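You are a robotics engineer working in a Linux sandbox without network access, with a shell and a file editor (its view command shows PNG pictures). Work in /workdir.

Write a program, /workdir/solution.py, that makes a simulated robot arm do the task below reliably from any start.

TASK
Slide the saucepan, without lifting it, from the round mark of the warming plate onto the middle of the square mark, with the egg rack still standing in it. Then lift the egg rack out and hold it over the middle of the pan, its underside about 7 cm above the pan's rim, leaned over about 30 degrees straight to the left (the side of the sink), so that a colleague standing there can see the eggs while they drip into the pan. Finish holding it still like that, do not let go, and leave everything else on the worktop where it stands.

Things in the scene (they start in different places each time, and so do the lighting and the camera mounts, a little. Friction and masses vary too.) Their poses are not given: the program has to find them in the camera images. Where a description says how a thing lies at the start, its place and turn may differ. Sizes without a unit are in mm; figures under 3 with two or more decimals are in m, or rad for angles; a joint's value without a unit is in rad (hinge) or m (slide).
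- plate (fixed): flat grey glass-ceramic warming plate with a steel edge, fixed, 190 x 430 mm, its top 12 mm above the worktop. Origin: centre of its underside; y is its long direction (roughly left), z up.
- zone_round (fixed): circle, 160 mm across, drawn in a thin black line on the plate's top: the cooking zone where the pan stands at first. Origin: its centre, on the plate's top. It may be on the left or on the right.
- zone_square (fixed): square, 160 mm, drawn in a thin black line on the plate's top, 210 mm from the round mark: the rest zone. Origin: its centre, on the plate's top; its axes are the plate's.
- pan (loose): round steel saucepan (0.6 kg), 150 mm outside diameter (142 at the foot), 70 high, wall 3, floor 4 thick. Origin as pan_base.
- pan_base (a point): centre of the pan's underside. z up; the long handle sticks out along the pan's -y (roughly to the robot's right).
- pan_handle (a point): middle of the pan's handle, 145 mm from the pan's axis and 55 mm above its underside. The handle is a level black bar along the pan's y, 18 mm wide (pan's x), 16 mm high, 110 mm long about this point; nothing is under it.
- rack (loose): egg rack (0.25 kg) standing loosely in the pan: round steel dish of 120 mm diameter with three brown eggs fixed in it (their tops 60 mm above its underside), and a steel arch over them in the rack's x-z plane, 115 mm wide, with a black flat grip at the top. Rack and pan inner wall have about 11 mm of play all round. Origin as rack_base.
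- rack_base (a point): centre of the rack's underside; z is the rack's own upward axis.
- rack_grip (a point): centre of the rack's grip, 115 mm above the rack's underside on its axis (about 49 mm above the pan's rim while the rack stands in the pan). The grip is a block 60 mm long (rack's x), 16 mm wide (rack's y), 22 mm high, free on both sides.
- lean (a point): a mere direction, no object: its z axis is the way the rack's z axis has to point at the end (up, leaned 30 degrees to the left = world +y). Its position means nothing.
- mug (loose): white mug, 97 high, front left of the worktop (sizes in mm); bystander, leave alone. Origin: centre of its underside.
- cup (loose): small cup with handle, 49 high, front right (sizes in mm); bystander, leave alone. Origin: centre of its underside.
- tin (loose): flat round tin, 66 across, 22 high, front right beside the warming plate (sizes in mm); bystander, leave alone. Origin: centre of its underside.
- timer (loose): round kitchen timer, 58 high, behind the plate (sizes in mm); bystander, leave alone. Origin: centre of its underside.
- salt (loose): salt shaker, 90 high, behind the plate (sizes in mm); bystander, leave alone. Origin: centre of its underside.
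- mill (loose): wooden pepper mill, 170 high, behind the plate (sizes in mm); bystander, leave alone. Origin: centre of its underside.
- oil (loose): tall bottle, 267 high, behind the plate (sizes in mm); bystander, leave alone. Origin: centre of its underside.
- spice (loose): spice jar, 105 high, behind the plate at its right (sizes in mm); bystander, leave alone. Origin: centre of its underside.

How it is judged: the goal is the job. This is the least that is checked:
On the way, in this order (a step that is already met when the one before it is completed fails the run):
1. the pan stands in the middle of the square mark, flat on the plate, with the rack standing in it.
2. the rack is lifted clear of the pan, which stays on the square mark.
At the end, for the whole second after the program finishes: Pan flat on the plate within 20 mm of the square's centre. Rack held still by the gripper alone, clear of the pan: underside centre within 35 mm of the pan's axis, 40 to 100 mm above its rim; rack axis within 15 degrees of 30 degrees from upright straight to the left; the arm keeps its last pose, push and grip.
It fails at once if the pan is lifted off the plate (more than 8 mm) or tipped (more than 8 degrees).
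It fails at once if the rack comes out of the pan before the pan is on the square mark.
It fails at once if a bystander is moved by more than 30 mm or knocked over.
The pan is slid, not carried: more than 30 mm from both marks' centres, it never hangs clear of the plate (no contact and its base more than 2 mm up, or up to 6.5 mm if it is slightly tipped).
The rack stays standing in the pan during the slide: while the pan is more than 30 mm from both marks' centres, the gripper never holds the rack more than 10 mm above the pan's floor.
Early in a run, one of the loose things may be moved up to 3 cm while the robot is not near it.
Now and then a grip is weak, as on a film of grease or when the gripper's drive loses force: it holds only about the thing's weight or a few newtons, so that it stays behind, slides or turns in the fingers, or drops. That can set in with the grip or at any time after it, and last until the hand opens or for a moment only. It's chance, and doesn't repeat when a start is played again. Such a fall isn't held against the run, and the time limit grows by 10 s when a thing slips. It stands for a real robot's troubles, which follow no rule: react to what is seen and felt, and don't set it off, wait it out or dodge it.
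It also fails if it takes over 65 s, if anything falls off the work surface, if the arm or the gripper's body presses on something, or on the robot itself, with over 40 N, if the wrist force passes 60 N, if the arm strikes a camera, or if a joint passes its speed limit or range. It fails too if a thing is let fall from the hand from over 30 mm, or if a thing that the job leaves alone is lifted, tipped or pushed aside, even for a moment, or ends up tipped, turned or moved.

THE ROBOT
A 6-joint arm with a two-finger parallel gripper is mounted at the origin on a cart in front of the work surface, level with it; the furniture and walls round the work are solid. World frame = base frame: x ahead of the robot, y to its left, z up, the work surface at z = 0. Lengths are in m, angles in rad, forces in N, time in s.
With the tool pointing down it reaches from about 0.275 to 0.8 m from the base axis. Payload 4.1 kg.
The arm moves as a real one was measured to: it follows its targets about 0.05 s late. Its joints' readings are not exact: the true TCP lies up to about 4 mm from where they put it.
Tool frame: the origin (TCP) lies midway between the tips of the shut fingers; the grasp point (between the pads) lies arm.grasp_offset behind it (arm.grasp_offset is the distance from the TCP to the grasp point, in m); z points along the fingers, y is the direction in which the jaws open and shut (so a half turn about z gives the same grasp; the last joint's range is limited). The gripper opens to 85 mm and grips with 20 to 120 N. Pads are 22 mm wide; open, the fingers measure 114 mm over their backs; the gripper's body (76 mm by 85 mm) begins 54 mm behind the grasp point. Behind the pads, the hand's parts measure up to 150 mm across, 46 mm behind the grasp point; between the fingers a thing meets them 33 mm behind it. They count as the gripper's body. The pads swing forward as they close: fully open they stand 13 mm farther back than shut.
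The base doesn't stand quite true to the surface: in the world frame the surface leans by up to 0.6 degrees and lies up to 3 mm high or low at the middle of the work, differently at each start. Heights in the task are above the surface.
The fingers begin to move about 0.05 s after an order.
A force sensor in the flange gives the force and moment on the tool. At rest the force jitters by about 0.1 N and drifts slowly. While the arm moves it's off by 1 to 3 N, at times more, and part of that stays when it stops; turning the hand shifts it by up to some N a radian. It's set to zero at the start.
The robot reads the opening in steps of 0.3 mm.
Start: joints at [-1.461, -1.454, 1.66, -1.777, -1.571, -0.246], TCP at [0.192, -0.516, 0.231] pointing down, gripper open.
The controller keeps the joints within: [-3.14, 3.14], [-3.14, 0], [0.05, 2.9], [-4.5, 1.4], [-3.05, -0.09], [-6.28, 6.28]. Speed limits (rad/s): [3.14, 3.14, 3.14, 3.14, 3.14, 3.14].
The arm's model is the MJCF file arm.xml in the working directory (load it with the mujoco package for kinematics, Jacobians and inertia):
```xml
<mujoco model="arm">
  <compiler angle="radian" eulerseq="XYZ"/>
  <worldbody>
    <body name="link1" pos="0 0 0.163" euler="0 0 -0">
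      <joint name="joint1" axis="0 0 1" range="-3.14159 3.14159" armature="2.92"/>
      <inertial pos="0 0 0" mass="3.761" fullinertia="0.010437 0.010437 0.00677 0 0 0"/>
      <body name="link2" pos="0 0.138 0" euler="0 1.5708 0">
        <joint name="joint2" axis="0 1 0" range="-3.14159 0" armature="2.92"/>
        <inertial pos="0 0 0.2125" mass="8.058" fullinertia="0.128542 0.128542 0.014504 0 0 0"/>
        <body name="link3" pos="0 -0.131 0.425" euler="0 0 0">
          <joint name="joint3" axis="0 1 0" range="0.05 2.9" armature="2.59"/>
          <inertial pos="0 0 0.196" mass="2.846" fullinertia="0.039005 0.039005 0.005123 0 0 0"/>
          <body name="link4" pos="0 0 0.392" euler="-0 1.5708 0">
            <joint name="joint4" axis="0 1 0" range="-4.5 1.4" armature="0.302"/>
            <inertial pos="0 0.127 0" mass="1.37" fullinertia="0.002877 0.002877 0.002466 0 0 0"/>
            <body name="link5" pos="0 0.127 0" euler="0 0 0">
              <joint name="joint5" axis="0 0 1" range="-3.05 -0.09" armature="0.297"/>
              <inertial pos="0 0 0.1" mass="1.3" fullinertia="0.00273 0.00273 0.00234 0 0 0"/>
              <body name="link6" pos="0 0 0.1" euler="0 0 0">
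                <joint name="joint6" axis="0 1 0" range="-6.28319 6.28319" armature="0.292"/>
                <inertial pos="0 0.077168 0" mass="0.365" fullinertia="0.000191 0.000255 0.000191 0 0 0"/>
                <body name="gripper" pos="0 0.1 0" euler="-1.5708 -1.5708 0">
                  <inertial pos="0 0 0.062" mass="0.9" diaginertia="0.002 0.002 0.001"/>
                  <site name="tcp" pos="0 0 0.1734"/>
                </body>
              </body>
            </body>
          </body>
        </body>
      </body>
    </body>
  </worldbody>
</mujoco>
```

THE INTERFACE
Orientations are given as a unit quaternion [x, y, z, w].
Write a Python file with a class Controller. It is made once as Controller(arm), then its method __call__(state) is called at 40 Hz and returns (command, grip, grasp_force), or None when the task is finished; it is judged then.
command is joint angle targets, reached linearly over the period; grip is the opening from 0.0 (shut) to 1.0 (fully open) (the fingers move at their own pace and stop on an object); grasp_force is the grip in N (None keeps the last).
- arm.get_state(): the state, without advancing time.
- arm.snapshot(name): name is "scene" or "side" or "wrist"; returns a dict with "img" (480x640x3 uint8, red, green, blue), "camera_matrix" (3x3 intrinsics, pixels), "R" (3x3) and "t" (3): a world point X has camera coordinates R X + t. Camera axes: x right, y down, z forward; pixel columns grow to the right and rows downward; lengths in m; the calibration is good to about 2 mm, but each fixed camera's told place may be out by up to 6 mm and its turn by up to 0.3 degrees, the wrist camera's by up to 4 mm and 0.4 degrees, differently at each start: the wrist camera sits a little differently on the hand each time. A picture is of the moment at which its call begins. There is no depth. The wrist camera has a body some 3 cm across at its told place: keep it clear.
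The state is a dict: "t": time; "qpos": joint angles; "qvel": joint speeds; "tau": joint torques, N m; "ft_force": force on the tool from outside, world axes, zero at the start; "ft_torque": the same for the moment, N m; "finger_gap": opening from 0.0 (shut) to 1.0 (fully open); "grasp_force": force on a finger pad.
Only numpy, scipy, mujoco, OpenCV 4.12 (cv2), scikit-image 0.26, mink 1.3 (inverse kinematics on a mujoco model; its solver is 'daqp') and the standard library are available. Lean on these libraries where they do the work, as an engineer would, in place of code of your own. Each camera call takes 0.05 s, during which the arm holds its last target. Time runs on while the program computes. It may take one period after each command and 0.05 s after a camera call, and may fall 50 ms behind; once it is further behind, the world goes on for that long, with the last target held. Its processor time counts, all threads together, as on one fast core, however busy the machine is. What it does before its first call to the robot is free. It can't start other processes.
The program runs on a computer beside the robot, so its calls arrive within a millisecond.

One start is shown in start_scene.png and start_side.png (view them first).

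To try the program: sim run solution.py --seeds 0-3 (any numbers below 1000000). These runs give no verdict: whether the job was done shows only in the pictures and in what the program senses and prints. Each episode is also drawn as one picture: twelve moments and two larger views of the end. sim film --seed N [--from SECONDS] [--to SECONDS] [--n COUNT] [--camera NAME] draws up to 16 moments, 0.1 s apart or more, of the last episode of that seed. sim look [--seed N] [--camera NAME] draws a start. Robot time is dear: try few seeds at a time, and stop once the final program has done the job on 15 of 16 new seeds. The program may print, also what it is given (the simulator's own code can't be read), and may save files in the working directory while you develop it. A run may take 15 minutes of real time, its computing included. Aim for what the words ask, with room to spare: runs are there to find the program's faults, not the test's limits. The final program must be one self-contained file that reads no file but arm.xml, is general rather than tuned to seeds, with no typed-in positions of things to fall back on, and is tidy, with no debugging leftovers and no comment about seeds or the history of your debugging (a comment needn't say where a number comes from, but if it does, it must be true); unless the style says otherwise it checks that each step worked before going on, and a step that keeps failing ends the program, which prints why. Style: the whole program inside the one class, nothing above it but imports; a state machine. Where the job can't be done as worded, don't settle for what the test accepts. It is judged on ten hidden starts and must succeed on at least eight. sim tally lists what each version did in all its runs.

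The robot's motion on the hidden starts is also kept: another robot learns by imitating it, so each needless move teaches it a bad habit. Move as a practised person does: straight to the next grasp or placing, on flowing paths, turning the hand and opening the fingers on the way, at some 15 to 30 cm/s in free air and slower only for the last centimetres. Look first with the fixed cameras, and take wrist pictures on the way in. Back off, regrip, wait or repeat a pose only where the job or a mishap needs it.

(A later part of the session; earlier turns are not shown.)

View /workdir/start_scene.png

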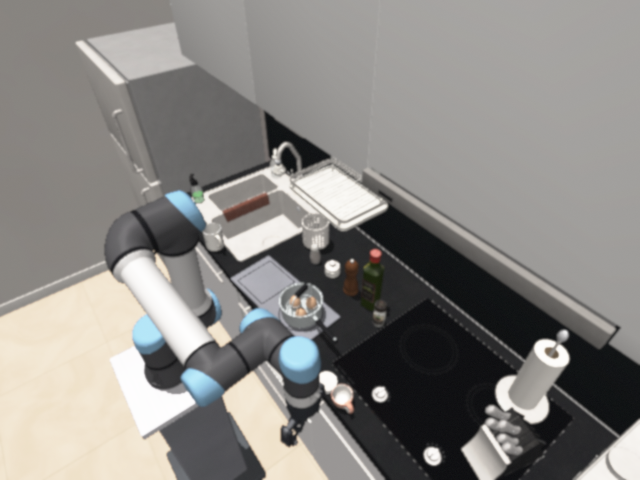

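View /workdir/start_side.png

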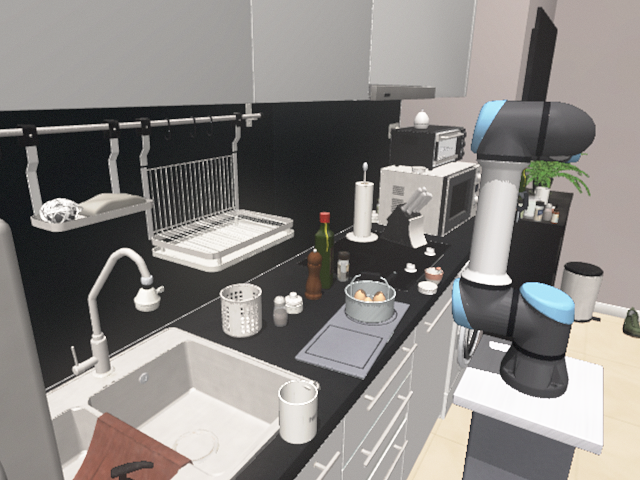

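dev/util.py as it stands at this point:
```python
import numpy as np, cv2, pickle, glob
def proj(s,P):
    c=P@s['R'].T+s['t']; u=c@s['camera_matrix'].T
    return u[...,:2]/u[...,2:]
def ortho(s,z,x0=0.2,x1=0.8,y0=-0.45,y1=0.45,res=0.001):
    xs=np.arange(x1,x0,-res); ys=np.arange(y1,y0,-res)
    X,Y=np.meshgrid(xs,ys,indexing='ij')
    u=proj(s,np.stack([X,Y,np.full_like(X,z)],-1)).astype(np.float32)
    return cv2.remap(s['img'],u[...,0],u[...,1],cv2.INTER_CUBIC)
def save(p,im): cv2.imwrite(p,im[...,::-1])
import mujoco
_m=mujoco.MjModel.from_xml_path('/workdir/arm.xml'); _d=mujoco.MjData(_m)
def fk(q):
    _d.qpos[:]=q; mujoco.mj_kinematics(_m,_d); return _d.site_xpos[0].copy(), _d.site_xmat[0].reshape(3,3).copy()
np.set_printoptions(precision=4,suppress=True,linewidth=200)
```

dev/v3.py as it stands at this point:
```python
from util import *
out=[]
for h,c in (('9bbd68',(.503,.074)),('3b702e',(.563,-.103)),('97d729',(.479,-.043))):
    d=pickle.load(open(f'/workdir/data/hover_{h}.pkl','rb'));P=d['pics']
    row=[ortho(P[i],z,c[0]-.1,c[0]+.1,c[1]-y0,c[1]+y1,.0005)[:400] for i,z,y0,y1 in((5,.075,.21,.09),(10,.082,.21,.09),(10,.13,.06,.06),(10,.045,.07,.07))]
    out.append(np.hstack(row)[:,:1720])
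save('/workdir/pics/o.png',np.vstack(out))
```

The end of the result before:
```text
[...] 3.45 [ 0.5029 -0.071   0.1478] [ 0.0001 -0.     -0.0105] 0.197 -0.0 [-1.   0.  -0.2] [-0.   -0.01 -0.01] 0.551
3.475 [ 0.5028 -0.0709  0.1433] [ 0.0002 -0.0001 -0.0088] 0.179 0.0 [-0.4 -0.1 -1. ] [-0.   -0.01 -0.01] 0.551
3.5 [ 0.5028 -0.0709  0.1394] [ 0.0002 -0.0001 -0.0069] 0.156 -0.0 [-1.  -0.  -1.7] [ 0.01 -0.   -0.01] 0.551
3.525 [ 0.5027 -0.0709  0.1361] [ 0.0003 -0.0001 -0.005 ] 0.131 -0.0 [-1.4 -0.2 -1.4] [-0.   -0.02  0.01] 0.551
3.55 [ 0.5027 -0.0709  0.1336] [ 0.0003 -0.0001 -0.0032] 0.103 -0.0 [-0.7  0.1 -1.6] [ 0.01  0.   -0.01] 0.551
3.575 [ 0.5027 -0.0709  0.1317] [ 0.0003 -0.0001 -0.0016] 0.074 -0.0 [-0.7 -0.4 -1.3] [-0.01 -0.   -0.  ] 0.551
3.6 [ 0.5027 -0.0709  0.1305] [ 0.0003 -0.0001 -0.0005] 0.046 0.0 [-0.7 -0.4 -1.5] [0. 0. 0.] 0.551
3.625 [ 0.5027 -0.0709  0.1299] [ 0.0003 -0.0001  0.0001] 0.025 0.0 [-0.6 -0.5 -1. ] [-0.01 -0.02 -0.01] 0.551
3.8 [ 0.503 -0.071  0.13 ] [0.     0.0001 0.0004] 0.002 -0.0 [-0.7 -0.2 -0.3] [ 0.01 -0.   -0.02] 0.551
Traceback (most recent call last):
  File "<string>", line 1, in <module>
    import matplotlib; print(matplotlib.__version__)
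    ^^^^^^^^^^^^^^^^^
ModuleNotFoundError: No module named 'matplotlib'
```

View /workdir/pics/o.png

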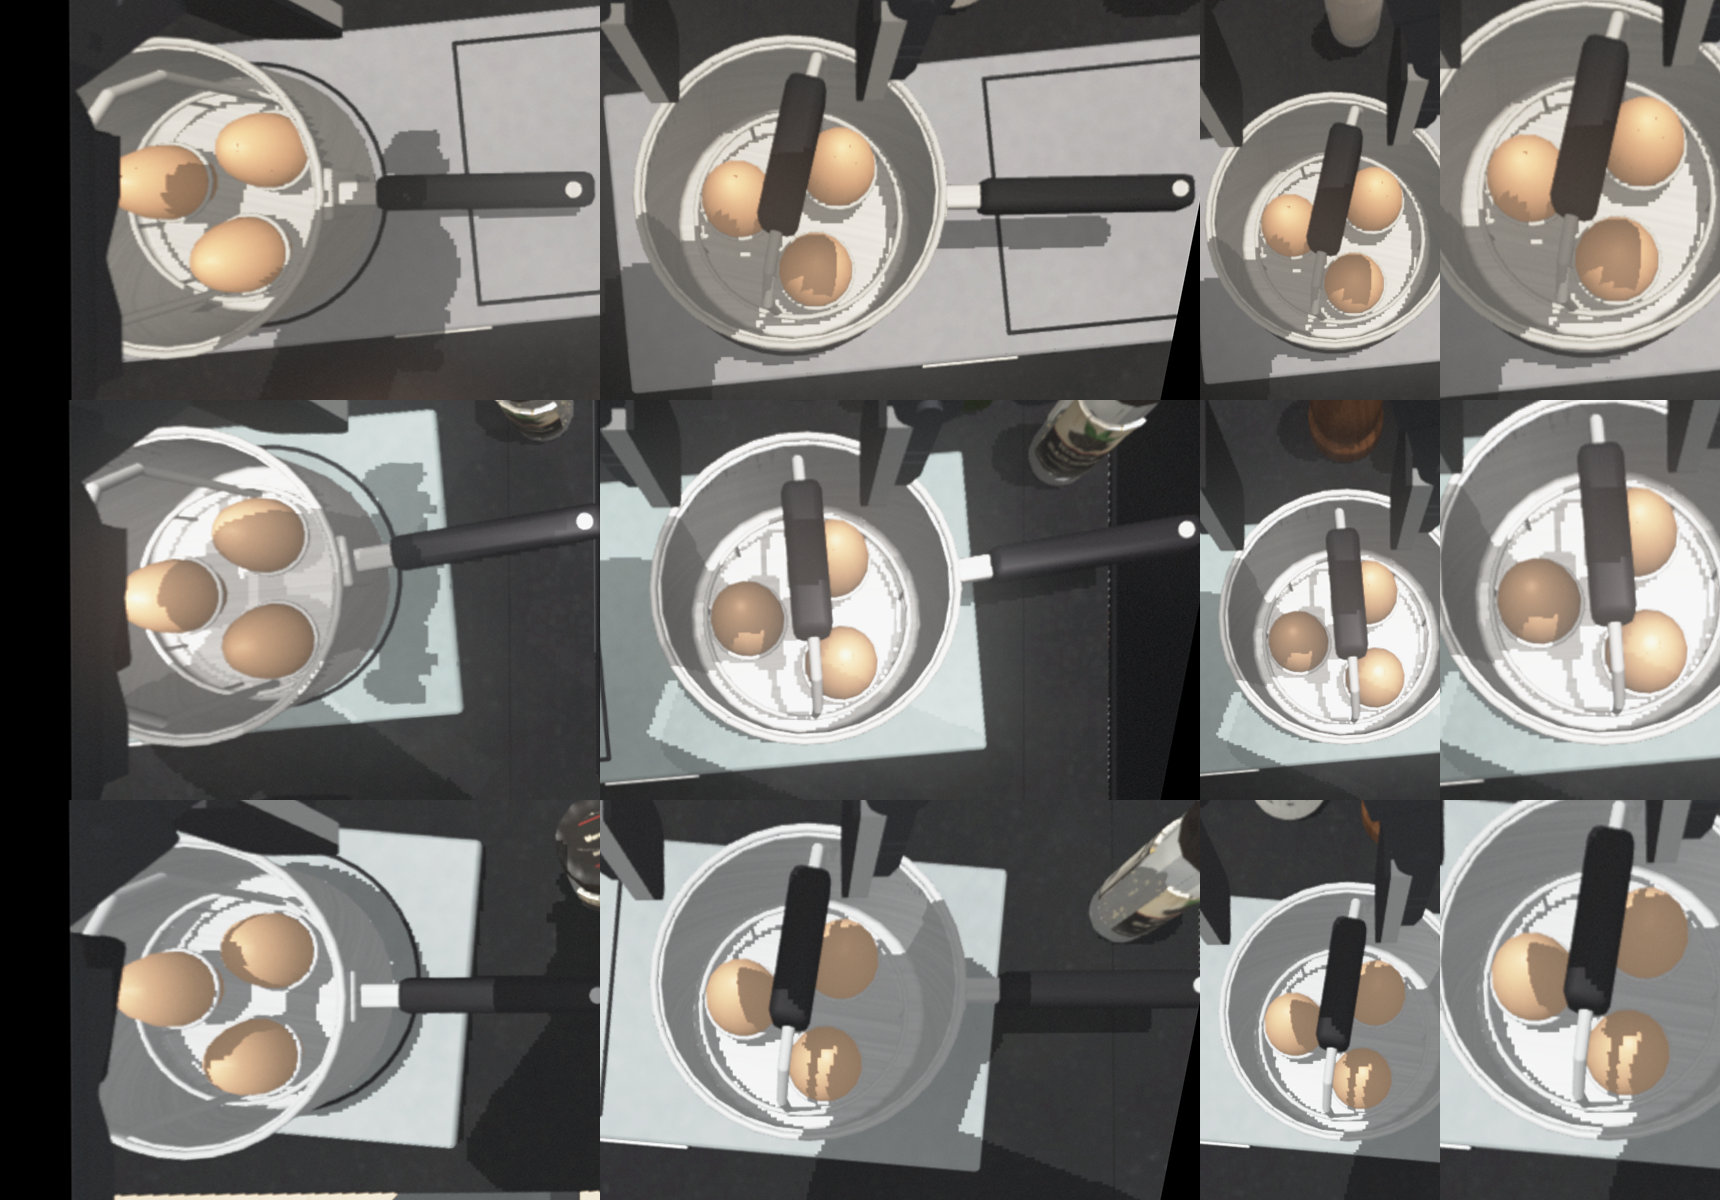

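```bash
cd /workdir; cat > solution.py <<'E'
import itertools

import cv2
import mink
import mujoco
import numpy as np
from scipy.signal.windows import tukey
from scipy.spatial.transform import Rotation


class Controller:
    """Slides the saucepan onto the square mark, then holds its egg rack leaned over it.

    A state machine: each state is a generator that yields once per control period and
    returns the name of the next state.

        survey -> reach_handle -> slide -> reach_rack -> lift -> hold -> done

    A pan that stayed behind leads back to reach_handle; a rack that slipped leads through
    set_back to reach_rack. Things are found by fitting edge models to the pictures, and
    their poses are 4x4 matrices. The hand's pose is (x, y, z, yaw, lean).
    """

    DT = 0.025
    TRIES = 4

    # The things (m); heights are in each thing's own frame.
    PLATE_TOP = 0.012
    PLATE_HALF = (0.095, 0.215)
    SQUARE_HALF = 0.080
    MARK_SPACING = 0.210
    PAN_FLOOR = 0.004
    RIM_HEIGHT = 0.070
    RIM_RADII = (0.072, 0.0775)
    HANDLE_SPAN = (0.090, 0.200)
    HANDLE_HEIGHT = 0.055
    HANDLE_WIDTH = 0.018
    RIVET_AT = 0.190
    GRIP_HEIGHT = 0.115
    GRIP_WIDTH = 0.016
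    GRIP_LENGTH = 0.060
    EGG_CIRCLE = 0.031
    EGG_RADIUS = 0.0195
    EGG_HEIGHT = 0.036

    # The job.
    HOLD_ABOVE_RIM = 0.070
    LEAN = np.radians(30)
    CENTRED = 0.010

    # The hand.
    STROKE = 0.085
    HANDLE_GRASP_AT = 0.125  # from the pan's axis: near the pan, away from the jars
    HANDLE_OPENING = 0.042
    RACK_OPENING = 0.050
    HANDLE_FORCE = 40.0
    RACK_FORCE = 60.0
    HOVER = 0.080  # above the grasp, where the wrist picture is taken
    SPEED = 0.28
    TURN_SPEED = 1.7
    BUMP_FORCE = 15.0

    def __init__(self, arm):
        cv2.setNumThreads(1)
        self.arm = arm
        self.kinematics = mink.Configuration(mujoco.MjModel.from_xml_path("arm.xml"))
        self.tcp_task = mink.FrameTask("tcp", "site", position_cost=1.0, orientation_cost=1.0)
        self.rack_reach = self.GRIP_HEIGHT - arm.grasp_offset
        self.rim_model = self.model_rim()
        self.pan_model = np.vstack([self.rim_model, self.model_handle()])
        self.rack_model = self.model_rack()

        self.sensed = None
        self.hand = None
        self.plan = np.zeros((0, 5))
        self.opening = self.STROKE
        self.force = self.HANDLE_FORCE
        self.plate_model = self.square = self.square_from_side = self.pan = self.rack = None
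        self.visits = {}
        self.machine = self.run()

    def __call__(self, state):
        self.sensed = state
        if self.hand is None:
            tcp = self.tcp(state["qpos"])
            self.hand = np.r_[tcp[:3, 3], self.yaw(tcp), 0.0]
            self.joints = state["qpos"]
        try:
            next(self.machine)
        except StopIteration:
            return None
        if len(self.plan):
            self.hand, self.plan = self.hand + self.plan[0], self.plan[1:]
        self.joints = self.solve_joints(self.hand)
        return self.joints, self.opening / self.STROKE, self.force

    # ------------------------------------------------------------------ states

    def run(self):
        state = "survey"
        while state not in ("done", "failed"):
            self.visits[state] = self.visits.get(state, 0) + 1
            if self.visits[state] > self.TRIES:
                print(f"giving up: '{state}' was tried {self.TRIES} times")
                state = "failed"
            else:
                state = yield from getattr(self, state)()
        self.halt()
        yield from self.finish_moving()

    def retry(self, state, why):
        print(f"{self.sensed['t']:.1f} s: {why}")
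        return state

    def survey(self):
        """Find the pan, the rack and the square mark with the fixed cameras."""
        views = [self.look("scene"), self.look("side")]
        pans = self.find_pan_anywhere(views)
        if pans is None:
            yield from self.wait(0.3)
            return self.retry("survey", "the pan was not found")
        self.plate_model, squares = self.find_square(views, pans)
        if squares is None:
            yield from self.wait(0.3)
            return self.retry("survey", "the square mark was not found")
        self.square, self.square_from_side = self.mean_pose(squares), squares[1]
        self.pan = self.mean_pose(pans)
        rack, _ = self.find_rack(views[0], pans[0], np.pi)
        self.rack = self.pan @ np.linalg.inv(pans[0]) @ rack
        return "reach_handle"

    def reach_handle(self):
        """Go to the handle, correct from a wrist picture on the way in, and grip it."""
        self.opening, self.force = self.HANDLE_OPENING, self.HANDLE_FORCE
        yield from self.travel_above(self.handle_grasp())
        view = self.look("wrist")
        pan, seen = self.fit(view, self.pan_model, self.pan, (0.044, 0.044, 0), (0, 0, 0.2), 0.004)
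        if seen < 0.2:
            yield from self.finish_moving()
            return self.retry("survey", "the handle is not where it was expected")
        self.move_pan_estimate(pan)
        if self.visits.get("slide") is None:
            square, seen = self.fit(view, self.plate_model, self.square,
                                    (0.016, 0.016, 0), (0, 0, 0), 0.002)
            if seen > 0.15:
                self.square = square
        if not (yield from self.take(self.handle_grasp(), self.HANDLE_WIDTH)):
            return self.retry("reach_handle", "the handle was not gripped")
        return "slide"

    def slide(self):
        """Slide the pan onto the square, bearing lightly on the plate, and check where it is."""
        # The handle must not end up pointing at the things behind the plate.
        yaw = min(self.yaw(self.pan), self.yaw(self.square))
        self.move_pan_estimate(self.pose(self.square[:3, 3], yaw))
        shift = self.handle_grasp() - self.hand
        shift[2] = 0.0
        self.add_stroke(shift, 0.55 + np.linalg.norm(shift[:2]) / 0.17, ramp=0.55)
        height = self.hand[2]
        while len(self.plan):
            load = self.load()
            self.hand[2] = np.clip(self.hand[2] + 0.0005 * (load[2] - 2.0) * self.DT,
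                                   height - 0.005, height + 0.005)
            if not self.holds(self.HANDLE_WIDTH) or np.linalg.norm(load) > 25.0:
                self.halt()
                yield from self.finish_moving()
                break
            yield
        yield from self.wait(0.05)

        self.opening = self.HANDLE_OPENING
        yield
        error = self.pan_error_from_side()
        yield from self.released(self.HANDLE_WIDTH)
        if error is None:
            return self.retry("survey", "the pan was lost from sight after the slide")
        if np.linalg.norm(error) > self.CENTRED:
            self.move_pan_estimate(self.pose(self.square[:3, 3] + error, yaw))
            return self.retry("reach_handle",
                              f"the pan is {np.linalg.norm(error) * 1000:.0f} mm off the square")
        return "reach_rack"

    def reach_rack(self):
        """Go over to the rack's grip, correct from a wrist picture on the way in, and grip it."""
        self.force = self.RACK_FORCE
        yield from self.travel_above(self.rack_grasp())
        self.opening = self.RACK_OPENING
        view = self.look("wrist")
        pan, seen = self.fit(view, self.rim_model, self.pan, (0.024, 0.024, 0), (0, 0, 0), 0.003)
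        if seen > 0.15:
            self.pan = pan
        rack, seen = self.find_rack(view, self.pan, np.pi)
        if seen < 0.3:
            yield from self.finish_moving()
            return self.retry("reach_rack", "the rack was not found in the pan")
        self.rack = rack
        if not (yield from self.take(self.rack_grasp(), self.GRIP_WIDTH)):
            return self.retry("reach_rack", "the rack was not gripped")
        return "lift"

    def lift(self):
        """Raise the rack out of the pan and lean it about the centre of its underside."""
        self.pick = self.hand.copy()
        rise = self.RIM_HEIGHT + self.HOLD_ABOVE_RIM - self.PAN_FLOOR
        self.add_stroke([0, 0, rise, 0, 0], 1.5)
        self.add_stroke([*(self.pan[:2, 3] - self.rack[:2, 3]), 0, 0, 0], 0.8, delay=0.3)
        self.add_stroke([0, 0, 0, 0, self.LEAN], 1.3, delay=0.7)
        while len(self.plan):
            if not self.holds(self.GRIP_WIDTH):
                self.halt()
                return self.retry("set_back", "the grip on the rack gave way")
            yield
        return "hold"

    def hold(self):
        yield from self.wait(0.2)
        self.look("wrist")
        self.look("side")
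        return "done"

    def set_back(self):
        yield from self.finish_moving()
        return "failed"

    # ------------------------------------------------------------------ grasping

    def handle_grasp(self):
        """Hand pose on the handle, with the camera over the handle's free end."""
        point = self.pan @ [0, -self.HANDLE_GRASP_AT, self.HANDLE_HEIGHT + 0.003, 1]
        return np.r_[point[:2], point[2] - self.arm.grasp_offset, self.yaw(self.pan) - np.pi / 2, 0]

    def rack_grasp(self):
        """Hand pose on the rack's grip, with the camera on the robot's side."""
        point = self.rack @ [0, 0, self.rack_reach, 1]
        yaw = (self.yaw(self.rack) + np.pi / 2) % np.pi - 1.5 * np.pi
        return np.r_[point[:3], yaw, 0]

    def move_pan_estimate(self, pan):
        self.rack = pan @ np.linalg.inv(self.pan) @ self.rack
        self.pan = pan

    def travel_above(self, grasp):
        """Arc over to above a grasp; returns as the hand slows, just before it gets there."""
        shift = grasp - self.goal()
        shift[2] += self.HOVER
        rise, shift[2] = shift[2], 0.0
        duration = 0.55 + max(np.linalg.norm(shift[:2]) / self.SPEED, abs(shift[3]) / self.TURN_SPEED)
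        if rise > 0:
            rise_time = 0.45 + rise / 0.25
            self.add_stroke([0, 0, rise, 0, 0], rise_time, ramp=0.4)
            self.add_stroke(shift, duration, delay=0.35, ramp=0.55)
        else:
            self.add_stroke(shift, duration, ramp=0.55)
            sink_time = min(duration, 1.4)
            self.add_stroke([0, 0, rise, 0, 0], sink_time, delay=duration + 0.15 - sink_time)
        while len(self.plan) * self.DT > (0.2 if rise > 0 else 0.3):
            yield

    def take(self, grasp, width):
        """Line up, sink onto a grasp and shut the fingers; True if they hold `width`."""
        shift = grasp - self.goal()
        drop, shift[2] = shift[2], 0.0
        align_time = 0.4 + max(np.linalg.norm(shift[:2]) / 0.12, abs(shift[3]) / 1.0)
        self.add_stroke(shift, align_time)
        self.add_stroke([0, 0, drop, 0, 0], 0.9, delay=max(0.0, align_time - 0.5))
        self.tare = self.sensed["ft_force"].copy()
        while len(self.plan) * self.DT > 0.1:
            if np.linalg.norm(self.load()) > self.BUMP_FORCE:
                self.plan = self.plan[:0]
                return False
            yield
        opening, self.opening = self.opening, 0.0
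        readings = []
        for _ in range(round(1.0 / self.DT)):
            yield
            if self.sensed["grasp_force"] < 1.0:
                readings.append(self.sensed["ft_force"])
            if self.holds(width) and self.sensed["grasp_force"] > 0.8 * self.force:
                self.tare = np.mean(readings[-4:] or [self.tare], axis=0)
                return True
        self.opening = opening
        yield from self.released(width)
        return False

    def holds(self, width):
        return abs(self.gap() - width) < 0.005 and self.sensed["grasp_force"] > 0.3 * self.force

    def released(self, width):
        for _ in range(round(0.6 / self.DT)):
            if self.gap() > width + 0.006:
                return
            yield

    def gap(self):
        return self.sensed["finger_gap"] * self.STROKE

    def load(self):
        return self.sensed["ft_force"] - self.tare

    # ------------------------------------------------------------------ motion

    def add_stroke(self, shift, duration, delay=0.0, ramp=np.inf):
        """Lay a smooth displacement of the hand over the steps already planned."""
        count, first = round(duration / self.DT), round(delay / self.DT)
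        speed = tukey(count + 2, min(1.0, 2 * ramp / duration))[1:-1]
        self.plan = np.pad(self.plan, ((0, max(0, first + count - len(self.plan))), (0, 0)))
        self.plan[first:first + count] += np.outer(speed / speed.sum(), shift)

    def halt(self):
        steps = self.plan[:6]
        self.plan = steps * np.linspace(1, 0, len(steps) + 2)[1:-1, None]

    def goal(self):
        return self.hand + self.plan.sum(axis=0)

    def finish_moving(self):
        while len(self.plan):
            yield

    def wait(self, duration):
        for _ in range(round(duration / self.DT)):
            yield

    def tcp(self, joints):
        self.kinematics.update(joints)
        return self.kinematics.get_transform_frame_to_world("tcp", "site").as_matrix()

    def solve_joints(self, hand):
        """Joint angles for a hand pose. The lean is about the underside of a held rack."""
        turn = Rotation.from_euler("xzx", [np.pi, hand[3], -hand[4]]).as_matrix()
        place = hand[:3] - self.rack_reach * (turn[:, 2] + [0, 0, 1])
        self.tcp_task.set_target(
            mink.SE3.from_rotation_and_translation(mink.SO3.from_matrix(turn), place))
        self.kinematics.update(self.joints)
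        for _ in range(2):
            step = mink.solve_ik(self.kinematics, [self.tcp_task], 1.0, "daqp", damping=1e-6)
            self.kinematics.integrate_inplace(step, 1.0)
        return self.kinematics.q

    @staticmethod
    def pose(place, yaw=0.0):
        matrix = np.eye(4)
        matrix[:3, :3] = Rotation.from_euler("z", yaw).as_matrix()
        matrix[:3, 3] = place
        return matrix

    @staticmethod
    def yaw(pose):
        return np.arctan2(pose[1, 0], pose[0, 0])

    def mean_pose(self, poses):
        mean = np.mean(poses, axis=0)
        return self.pose(mean[:3, 3], self.yaw(mean))

    # ------------------------------------------------------------------ finding things

    def find_pan_anywhere(self, views):
        """The pan's pose as each view sees it: a bright rim round something egg-coloured."""
        places = np.array(list(itertools.product(
            np.arange(0.28, 0.8, 0.005), np.arange(-0.6, 0.6, 0.005), [self.PLATE_TOP])))
        for view in views:
            eggs = cv2.dilate(view["layers"][1], np.ones((21, 21), np.uint8))
            pixels = self.project(view, places + [0, 0, self.RIM_HEIGHT]).round().astype(int)
            places = places[eggs[pixels[:, 1].clip(0, 479), pixels[:, 0].clip(0, 639)] > 0.55]
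        if not len(places):
            return None
        scores = [self.match(view, self.rim_model, np.eye(3)[None], places, 0.005)[0][0]
                  for view in views]
        rough = self.pose(places[np.argmax(np.add(*scores))])
        pans = []
        for view in views:
            pan, seen = self.fit(view, self.rim_model, rough, (0.024, 0.024, 0), (0, 0, 0), 0.004)
            if seen < 0.04:
                return None
            pans.append(pan)
        turned, _ = self.fit(views[0], self.pan_model, pans[0], (0, 0, 0), (0, 0, 1.0), 0.003)
        return [self.pose(pan[:3, 3], self.yaw(turned)) for pan in pans]

    def find_square(self, views, pans):
        """The plate's model and the square's pose in each view; it lies left or right of the pan."""
        options = []
        for side in (1, -1):
            model = self.model_plate(side)
            to_square = self.pose([0, side * self.MARK_SPACING, 0])
            about_round = model + np.r_[to_square[:3, 3], np.zeros(7)]
            mark, seen = self.fit(views[0], about_round, self.pose(pans[0][:3, 3]),
                                  (0.048, 0.048, 0), (0, 0, 0.3), 0.008)
            options.append((seen, model, mark @ to_square))
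        _, model, rough = max(options, key=lambda option: option[0])
        fits = [self.fit(view, model, rough, (0.024, 0.024, 0), (0, 0, 0.02), 0.004) for view in views]
        if min(seen for _, seen in fits) < 0.1:
            return None, None
        return model, [square for square, _ in fits]

    def find_rack(self, view, pan, turn):
        standing = pan @ self.pose([0, 0, self.PAN_FLOOR])
        return self.fit(view, self.rack_model, standing, (0.015, 0.015, 0), (0, 0, turn), 0.005)

    def pan_error_from_side(self):
        """Offset of the pan from the square, both seen by the side camera so that its errors cancel."""
        view = self.look("side")
        upright = self.pose(self.square_from_side[:3, 3], self.yaw(self.square))
        for span in ((0.024, 0.024, 0), (0.06, 0.26, 0)):
            pan, seen = self.fit(view, self.rim_model, upright, span, (0, 0, 0), 0.004)
            if seen > 0.12:
                return pan[:3, 3] - upright[:3, 3]
        return None

    def look(self, camera):
        """A picture as two layers, log brightness and egg colour, with the hand blanked out."""
        view = self.arm.snapshot(camera)
        view["projection"] = view["camera_matrix"] @ np.c_[view["R"], view["t"]]
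        red, green, blue = cv2.split(view["img"].astype(np.float32))
        view["layers"] = [cv2.log(red + green + blue + 60), 3 * (red - blue) / (red + blue + 60)]
        view["hidden"] = np.zeros(red.shape, np.uint8)
        if camera == "wrist":
            tcp, inner = self.tcp(self.sensed["qpos"]), self.gap() / 2
            finger = np.array([(0.013, inner - 0.002, 0.0), (0.013, inner + 0.012, 0.0),
                               (-0.013, inner - 0.002, 0.0), (0.020, inner + 0.036, -0.05),
                               (-0.020, inner - 0.002, -0.05), (0.020, 0.075, -0.10),
                               (-0.020, 0.075, -0.10)])
            link = np.array([(0.021, inner, -0.045), (0.021, inner + 0.03, -0.045),
                             (0.021, 0.005, -0.095), (0.021, 0.075, -0.095)])
            body = np.array(list(itertools.product((0.0, 0.034), (-0.05, 0.05), (-0.085, -0.11))))
            for part in (finger, finger * [1, -1, 1], link, link * [1, -1, 1], body):
                pixels = self.project(view, part @ tcp[:3, :3].T + tcp[:3, 3])
                cv2.fillConvexPoly(view["hidden"], cv2.convexHull(pixels.astype(np.int32)), 1)
        return view

    @staticmethod
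    def project(view, points):
        rays = points @ view["projection"][:, :3].T + view["projection"][:, 3]
        return rays[:, :2] / rays[:, 2:]

    def fit(self, view, model, pose, span, turn, step):
        """Best pose of a model near `pose`, and the mean contrast of its visible edges there.

        The search covers +-span along and +-turn about the pose's own axes on a grid of
        `step` (m), and then ever finer grids round the best pose.
        """
        lever = np.linalg.norm(model[:, :3], axis=1).max()
        limits = np.r_[span, np.multiply(turn, lever)]
        counts = np.ceil(limits / step - 1e-9)
        while True:
            axes = [np.arange(-count, count + 1) * step for count in counts]
            shifts = np.stack(np.meshgrid(*axes[:3]), axis=-1).reshape(-1, 3)
            turns = np.stack(np.meshgrid(*axes[3:]), axis=-1).reshape(-1, 3) / lever
            places = pose[:3, 3] + shifts @ pose[:3, :3].T
            frames = pose[:3, :3] @ Rotation.from_rotvec(turns).as_matrix()
            scores, visible = self.match(view, model, frames, places, step)
            i, j = np.unravel_index(scores.argmax(), scores.shape)
            pose = np.block([[frames[i], places[j][:, None]], [0, 0, 0, 1]])
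            if step < 0.0007:
                return pose, scores[i, j] / max(visible[i, j], 0.25)
            step, counts = step / 2, 2 * (limits > 0)

    def match(self, view, model, frames, places, step):
        """Contrast across a model's edges, and their visible share, for each frame and place."""
        lens, offset = view["projection"][:, :3], view["projection"][:, 3]
        origins = (places @ lens.T + offset).T.astype(np.float32)
        pixel = origins[2].mean() / view["camera_matrix"][0, 0]
        reach = max(step, 1.5 * pixel, 0.002)
        weights = (model[:, 9] / model[:, 9].sum()).astype(np.float32)
        scores = np.zeros((len(frames), len(places)), np.float32)
        visible = np.zeros_like(scores)
        for layer in np.unique(model[:, 8]).astype(int):
            rows = model[:, 8] == layer
            points, normals, widths = model[rows, :3], model[rows, 3:6], model[rows, 6:8]
            probes = np.vstack([points + normals * np.minimum(reach, widths[:, :1]),
                                points - normals * np.minimum(reach, widths[:, 1:])])
            image = self.smoothed(view, layer, max(1, round(0.3 * reach / pixel)))
            for i, frame in enumerate(frames):
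                rays = origins[:, :, None] + (lens @ frame @ probes.T).astype(np.float32)[:, None]
                values = cv2.remap(image, rays[0] / rays[2], rays[1] / rays[2], cv2.INTER_LINEAR,
                                   borderValue=np.nan)
                contrast = values[:, :len(points)] - values[:, len(points):]
                hidden = np.isnan(contrast)
                contrast[hidden] = 0.0
                scores[i] += contrast / (np.abs(contrast) + 0.3) @ weights[rows]
                visible[i] += ~hidden @ weights[rows]
        return scores, visible

    @staticmethod
    def smoothed(view, layer, radius):
        if (layer, radius) not in view:
            image = cv2.GaussianBlur(view["layers"][layer], (2 * radius + 1,) * 2, 0.75 * radius)
            image[view["hidden"] > 0] = np.nan
            view[layer, radius] = image
        return view[layer, radius]

    # ------------------------------------------------------------------ edge models
    # A row holds a point on an edge, the direction of its light side, how far in the light and
    # the dark side may be probed, the picture layer and a weight.

    @staticmethod
    def edges(points, normals, light=1.0, dark=1.0, layer=0, weight=1.0):
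        count = len(points)
        return np.c_[points, np.broadcast_to(normals, (count, 3)),
                     np.tile([light, dark, layer, weight], (count, 1))]

    def disc(self, centre, radius, count, inside=1, **options):
        """A level circle, light inside (1) or outside (-1)."""
        angles = np.linspace(0, 2 * np.pi, count, endpoint=False)
        outward = np.c_[np.cos(angles), np.sin(angles), np.zeros(count)]
        return self.edges(centre + radius * outward, -inside * outward, **options)

    def rectangle(self, centre, half, counts, inside=1, **options):
        """A level rectangle, light inside (1) or outside (-1); counts are points per side."""
        sides = []
        for axis, sign in itertools.product((0, 1), (1, -1)):
            outward, along = sign * np.eye(3)[axis], np.eye(3)[1 - axis]
            spread = (2 * np.arange(counts[axis]) + 1) / counts[axis] - 1
            points = centre + half[axis] * outward + np.outer(spread * half[1 - axis], along)
            sides.append(self.edges(points, -inside * outward, **options))
        return np.vstack(sides)

    def model_plate(self, side):
        """The plate's outline and the square's line, about the square's centre."""
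        line = 0.0013
        square = [self.rectangle(np.zeros(3), [self.SQUARE_HALF + inside * -line] * 2, (6, 6), inside,
                                 dark=line) for inside in (1, -1)]
        centre = np.array([0, -side * self.MARK_SPACING / 2, 0])
        return np.vstack([self.rectangle(centre, self.PLATE_HALF, (18, 10)), *square])

    def model_rim(self):
        (inner, outer), centre = self.RIM_RADII, np.array([0, 0, self.RIM_HEIGHT])
        return np.vstack([self.disc(centre, outer, 40, 1, light=(outer - inner) / 2),
                          self.disc(centre, inner, 40, -1, light=(outer - inner) / 2)])

    def model_handle(self):
        """The black bar, the steel stub at its root and the bright rivet near its end."""
        (root, end), z = self.HANDLE_SPAN, self.HANDLE_HEIGHT
        half = self.HANDLE_WIDTH / 2
        bar = self.rectangle(np.array([0, -(root + end) / 2, z]), (half, (end - root) / 2), (10, 1),
                             -1, dark=half, weight=0.7)
        stub = self.edges([[x, -root, z + 0.004] for x in (-0.003, 0, 0.003)], [0, 1, 0], weight=2.0)
        rivet = self.disc(np.array([0, -self.RIVET_AT, z + 0.008]), 0.004, 8,
                          light=0.004, dark=0.004, weight=2.0)
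        return np.vstack([bar, stub, rivet])

    def model_rack(self):
        """The black grip and the three eggs, one of them on the rack's +y side."""
        grip = self.rectangle(np.array([0, 0, self.GRIP_HEIGHT]),
                              (self.GRIP_LENGTH / 2 + 0.001, self.GRIP_WIDTH / 2), (3, 10), -1,
                              dark=self.GRIP_WIDTH / 2, weight=1.5)
        eggs = [self.disc(np.r_[self.EGG_CIRCLE * np.cos(a), self.EGG_CIRCLE * np.sin(a), self.EGG_HEIGHT],
                          self.EGG_RADIUS, 12, layer=1) for a in np.radians([90, 210, 330])]
        return np.vstack([grip, *eggs])
E
cat > dev/off.py <<'E'
import sys,os,time; sys.path.insert(0,'/workdir'); sys.path.insert(0,'/workdir/dev'); os.chdir('/workdir')
from util import *
from solution import Controller
class Fake:
    grasp_offset=.0187
    def snapshot(s,n): return {k:s.v[k] for k in('img','R','t','camera_matrix')}
arm=Fake(); C=Controller(arm)
def look(v,n=None):
    arm.v=v; C.sensed=v.get('state'); return C.look(n or v['name'])
def draw(view,items,scale=1,crop=None):
    im=view['img'].copy(); im[view['hidden']>0]//=2; im[view['hidden']>0,2]+=60
    im=cv2.resize(im,None,fx=scale,fy=scale,interpolation=cv2.INTER_CUBIC)
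    for (m,T),col in zip(items,[(255,0,0),(0,255,0),(0,160,255),(255,0,255)]):
        for u in C.project(view,m[:,:3]@T[:3,:3].T+T[:3,3]): cv2.circle(im,tuple(((u+.5)*scale).astype(int).tolist()),1+(scale>1),col,-1)
    if crop is not None:
        x,y,w,h=[int(c*scale) for c in crop]; im=im[y:y+h,x:x+w]
    return np.ascontiguousarray(im)
def P(T): return '(%.4f %.4f %5.1f)'%(T[0,3],T[1,3],np.degrees(C.yaw(T)))
E
cat > dev/t1.py <<'E'
from off import *
rows=[]
for f in sorted(glob.glob('data/hover*')):
    d=pickle.load(open(f,'rb'))['pics']; t=time.time()
    vs=[look(d[0]),look(d[1])]
    pans=C.find_pan_anywhere(vs);t1=time.time(); m,sq=C.find_square(vs,pans);t2=time.time(); rack,s=C.find_rack(vs[0],pans[0],np.pi)
    print(f,'pan',*map(P,pans),'sq',*map(P,sq),'rack',P(rack),s,t1-t,t2-t1,time.time()-t2)
    print('  seen rim',[C.fit(v,C.rim_model,p,(.002,.002,0),(0,0,0),.001)[1] for v,p in zip(vs,pans)],'plate',[C.fit(v,m,p,(.002,.002,0),(0,0,0),.001)[1] for v,p in zip(vs,sq)])
    row=[draw(vs[0],[(C.pan_model,pans[0]),(m,sq[0]),(C.rack_model,rack)],4,(220,240,160,120))]
    for i in (4,5,6):
        t=time.time();v=look(d[i]); pan,s=C.fit(v,C.pan_model,C.mean_pose(pans),(.044,.044,0),(0,0,.2),.004)
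        q,s2=C.fit(v,m,C.mean_pose(sq),(.016,.016,0),(0,0,0),.002)
        print('  ',i,P(pan),s,P(q),s2,time.time()-t)
    row.append(draw(v,[(C.pan_model,pan),(m,q)]))
    for i in (9,11,10):
        t=time.time();v=look(d[i]); p2,s=C.fit(v,C.rim_model,pan,(.024,.024,0),(0,0,0),.003);r,s2=C.find_rack(v,p2,np.pi)
        print('  ',i,P(p2),s,P(r),s2,time.time()-t)
    row.append(draw(v,[(C.pan_model,p2),(m,q),(C.rack_model,r)]))
    rows.append(np.hstack(row))
save('pics/o.png',np.vstack(rows))
E
python dev/t1.py
```

View /workdir/pics/o.png

```text
Traceback (most recent call last):
  File "/workdir/dev/t1.py", line 7, in <module>
    print(f,'pan',*map(P,pans),'sq',*map(P,sq),'rack',P(rack),s,t1-t,t2-t1,time.time()-t2)
                                     ~~~^^^^^^
TypeError: 'NoneType' object is not iterable
```

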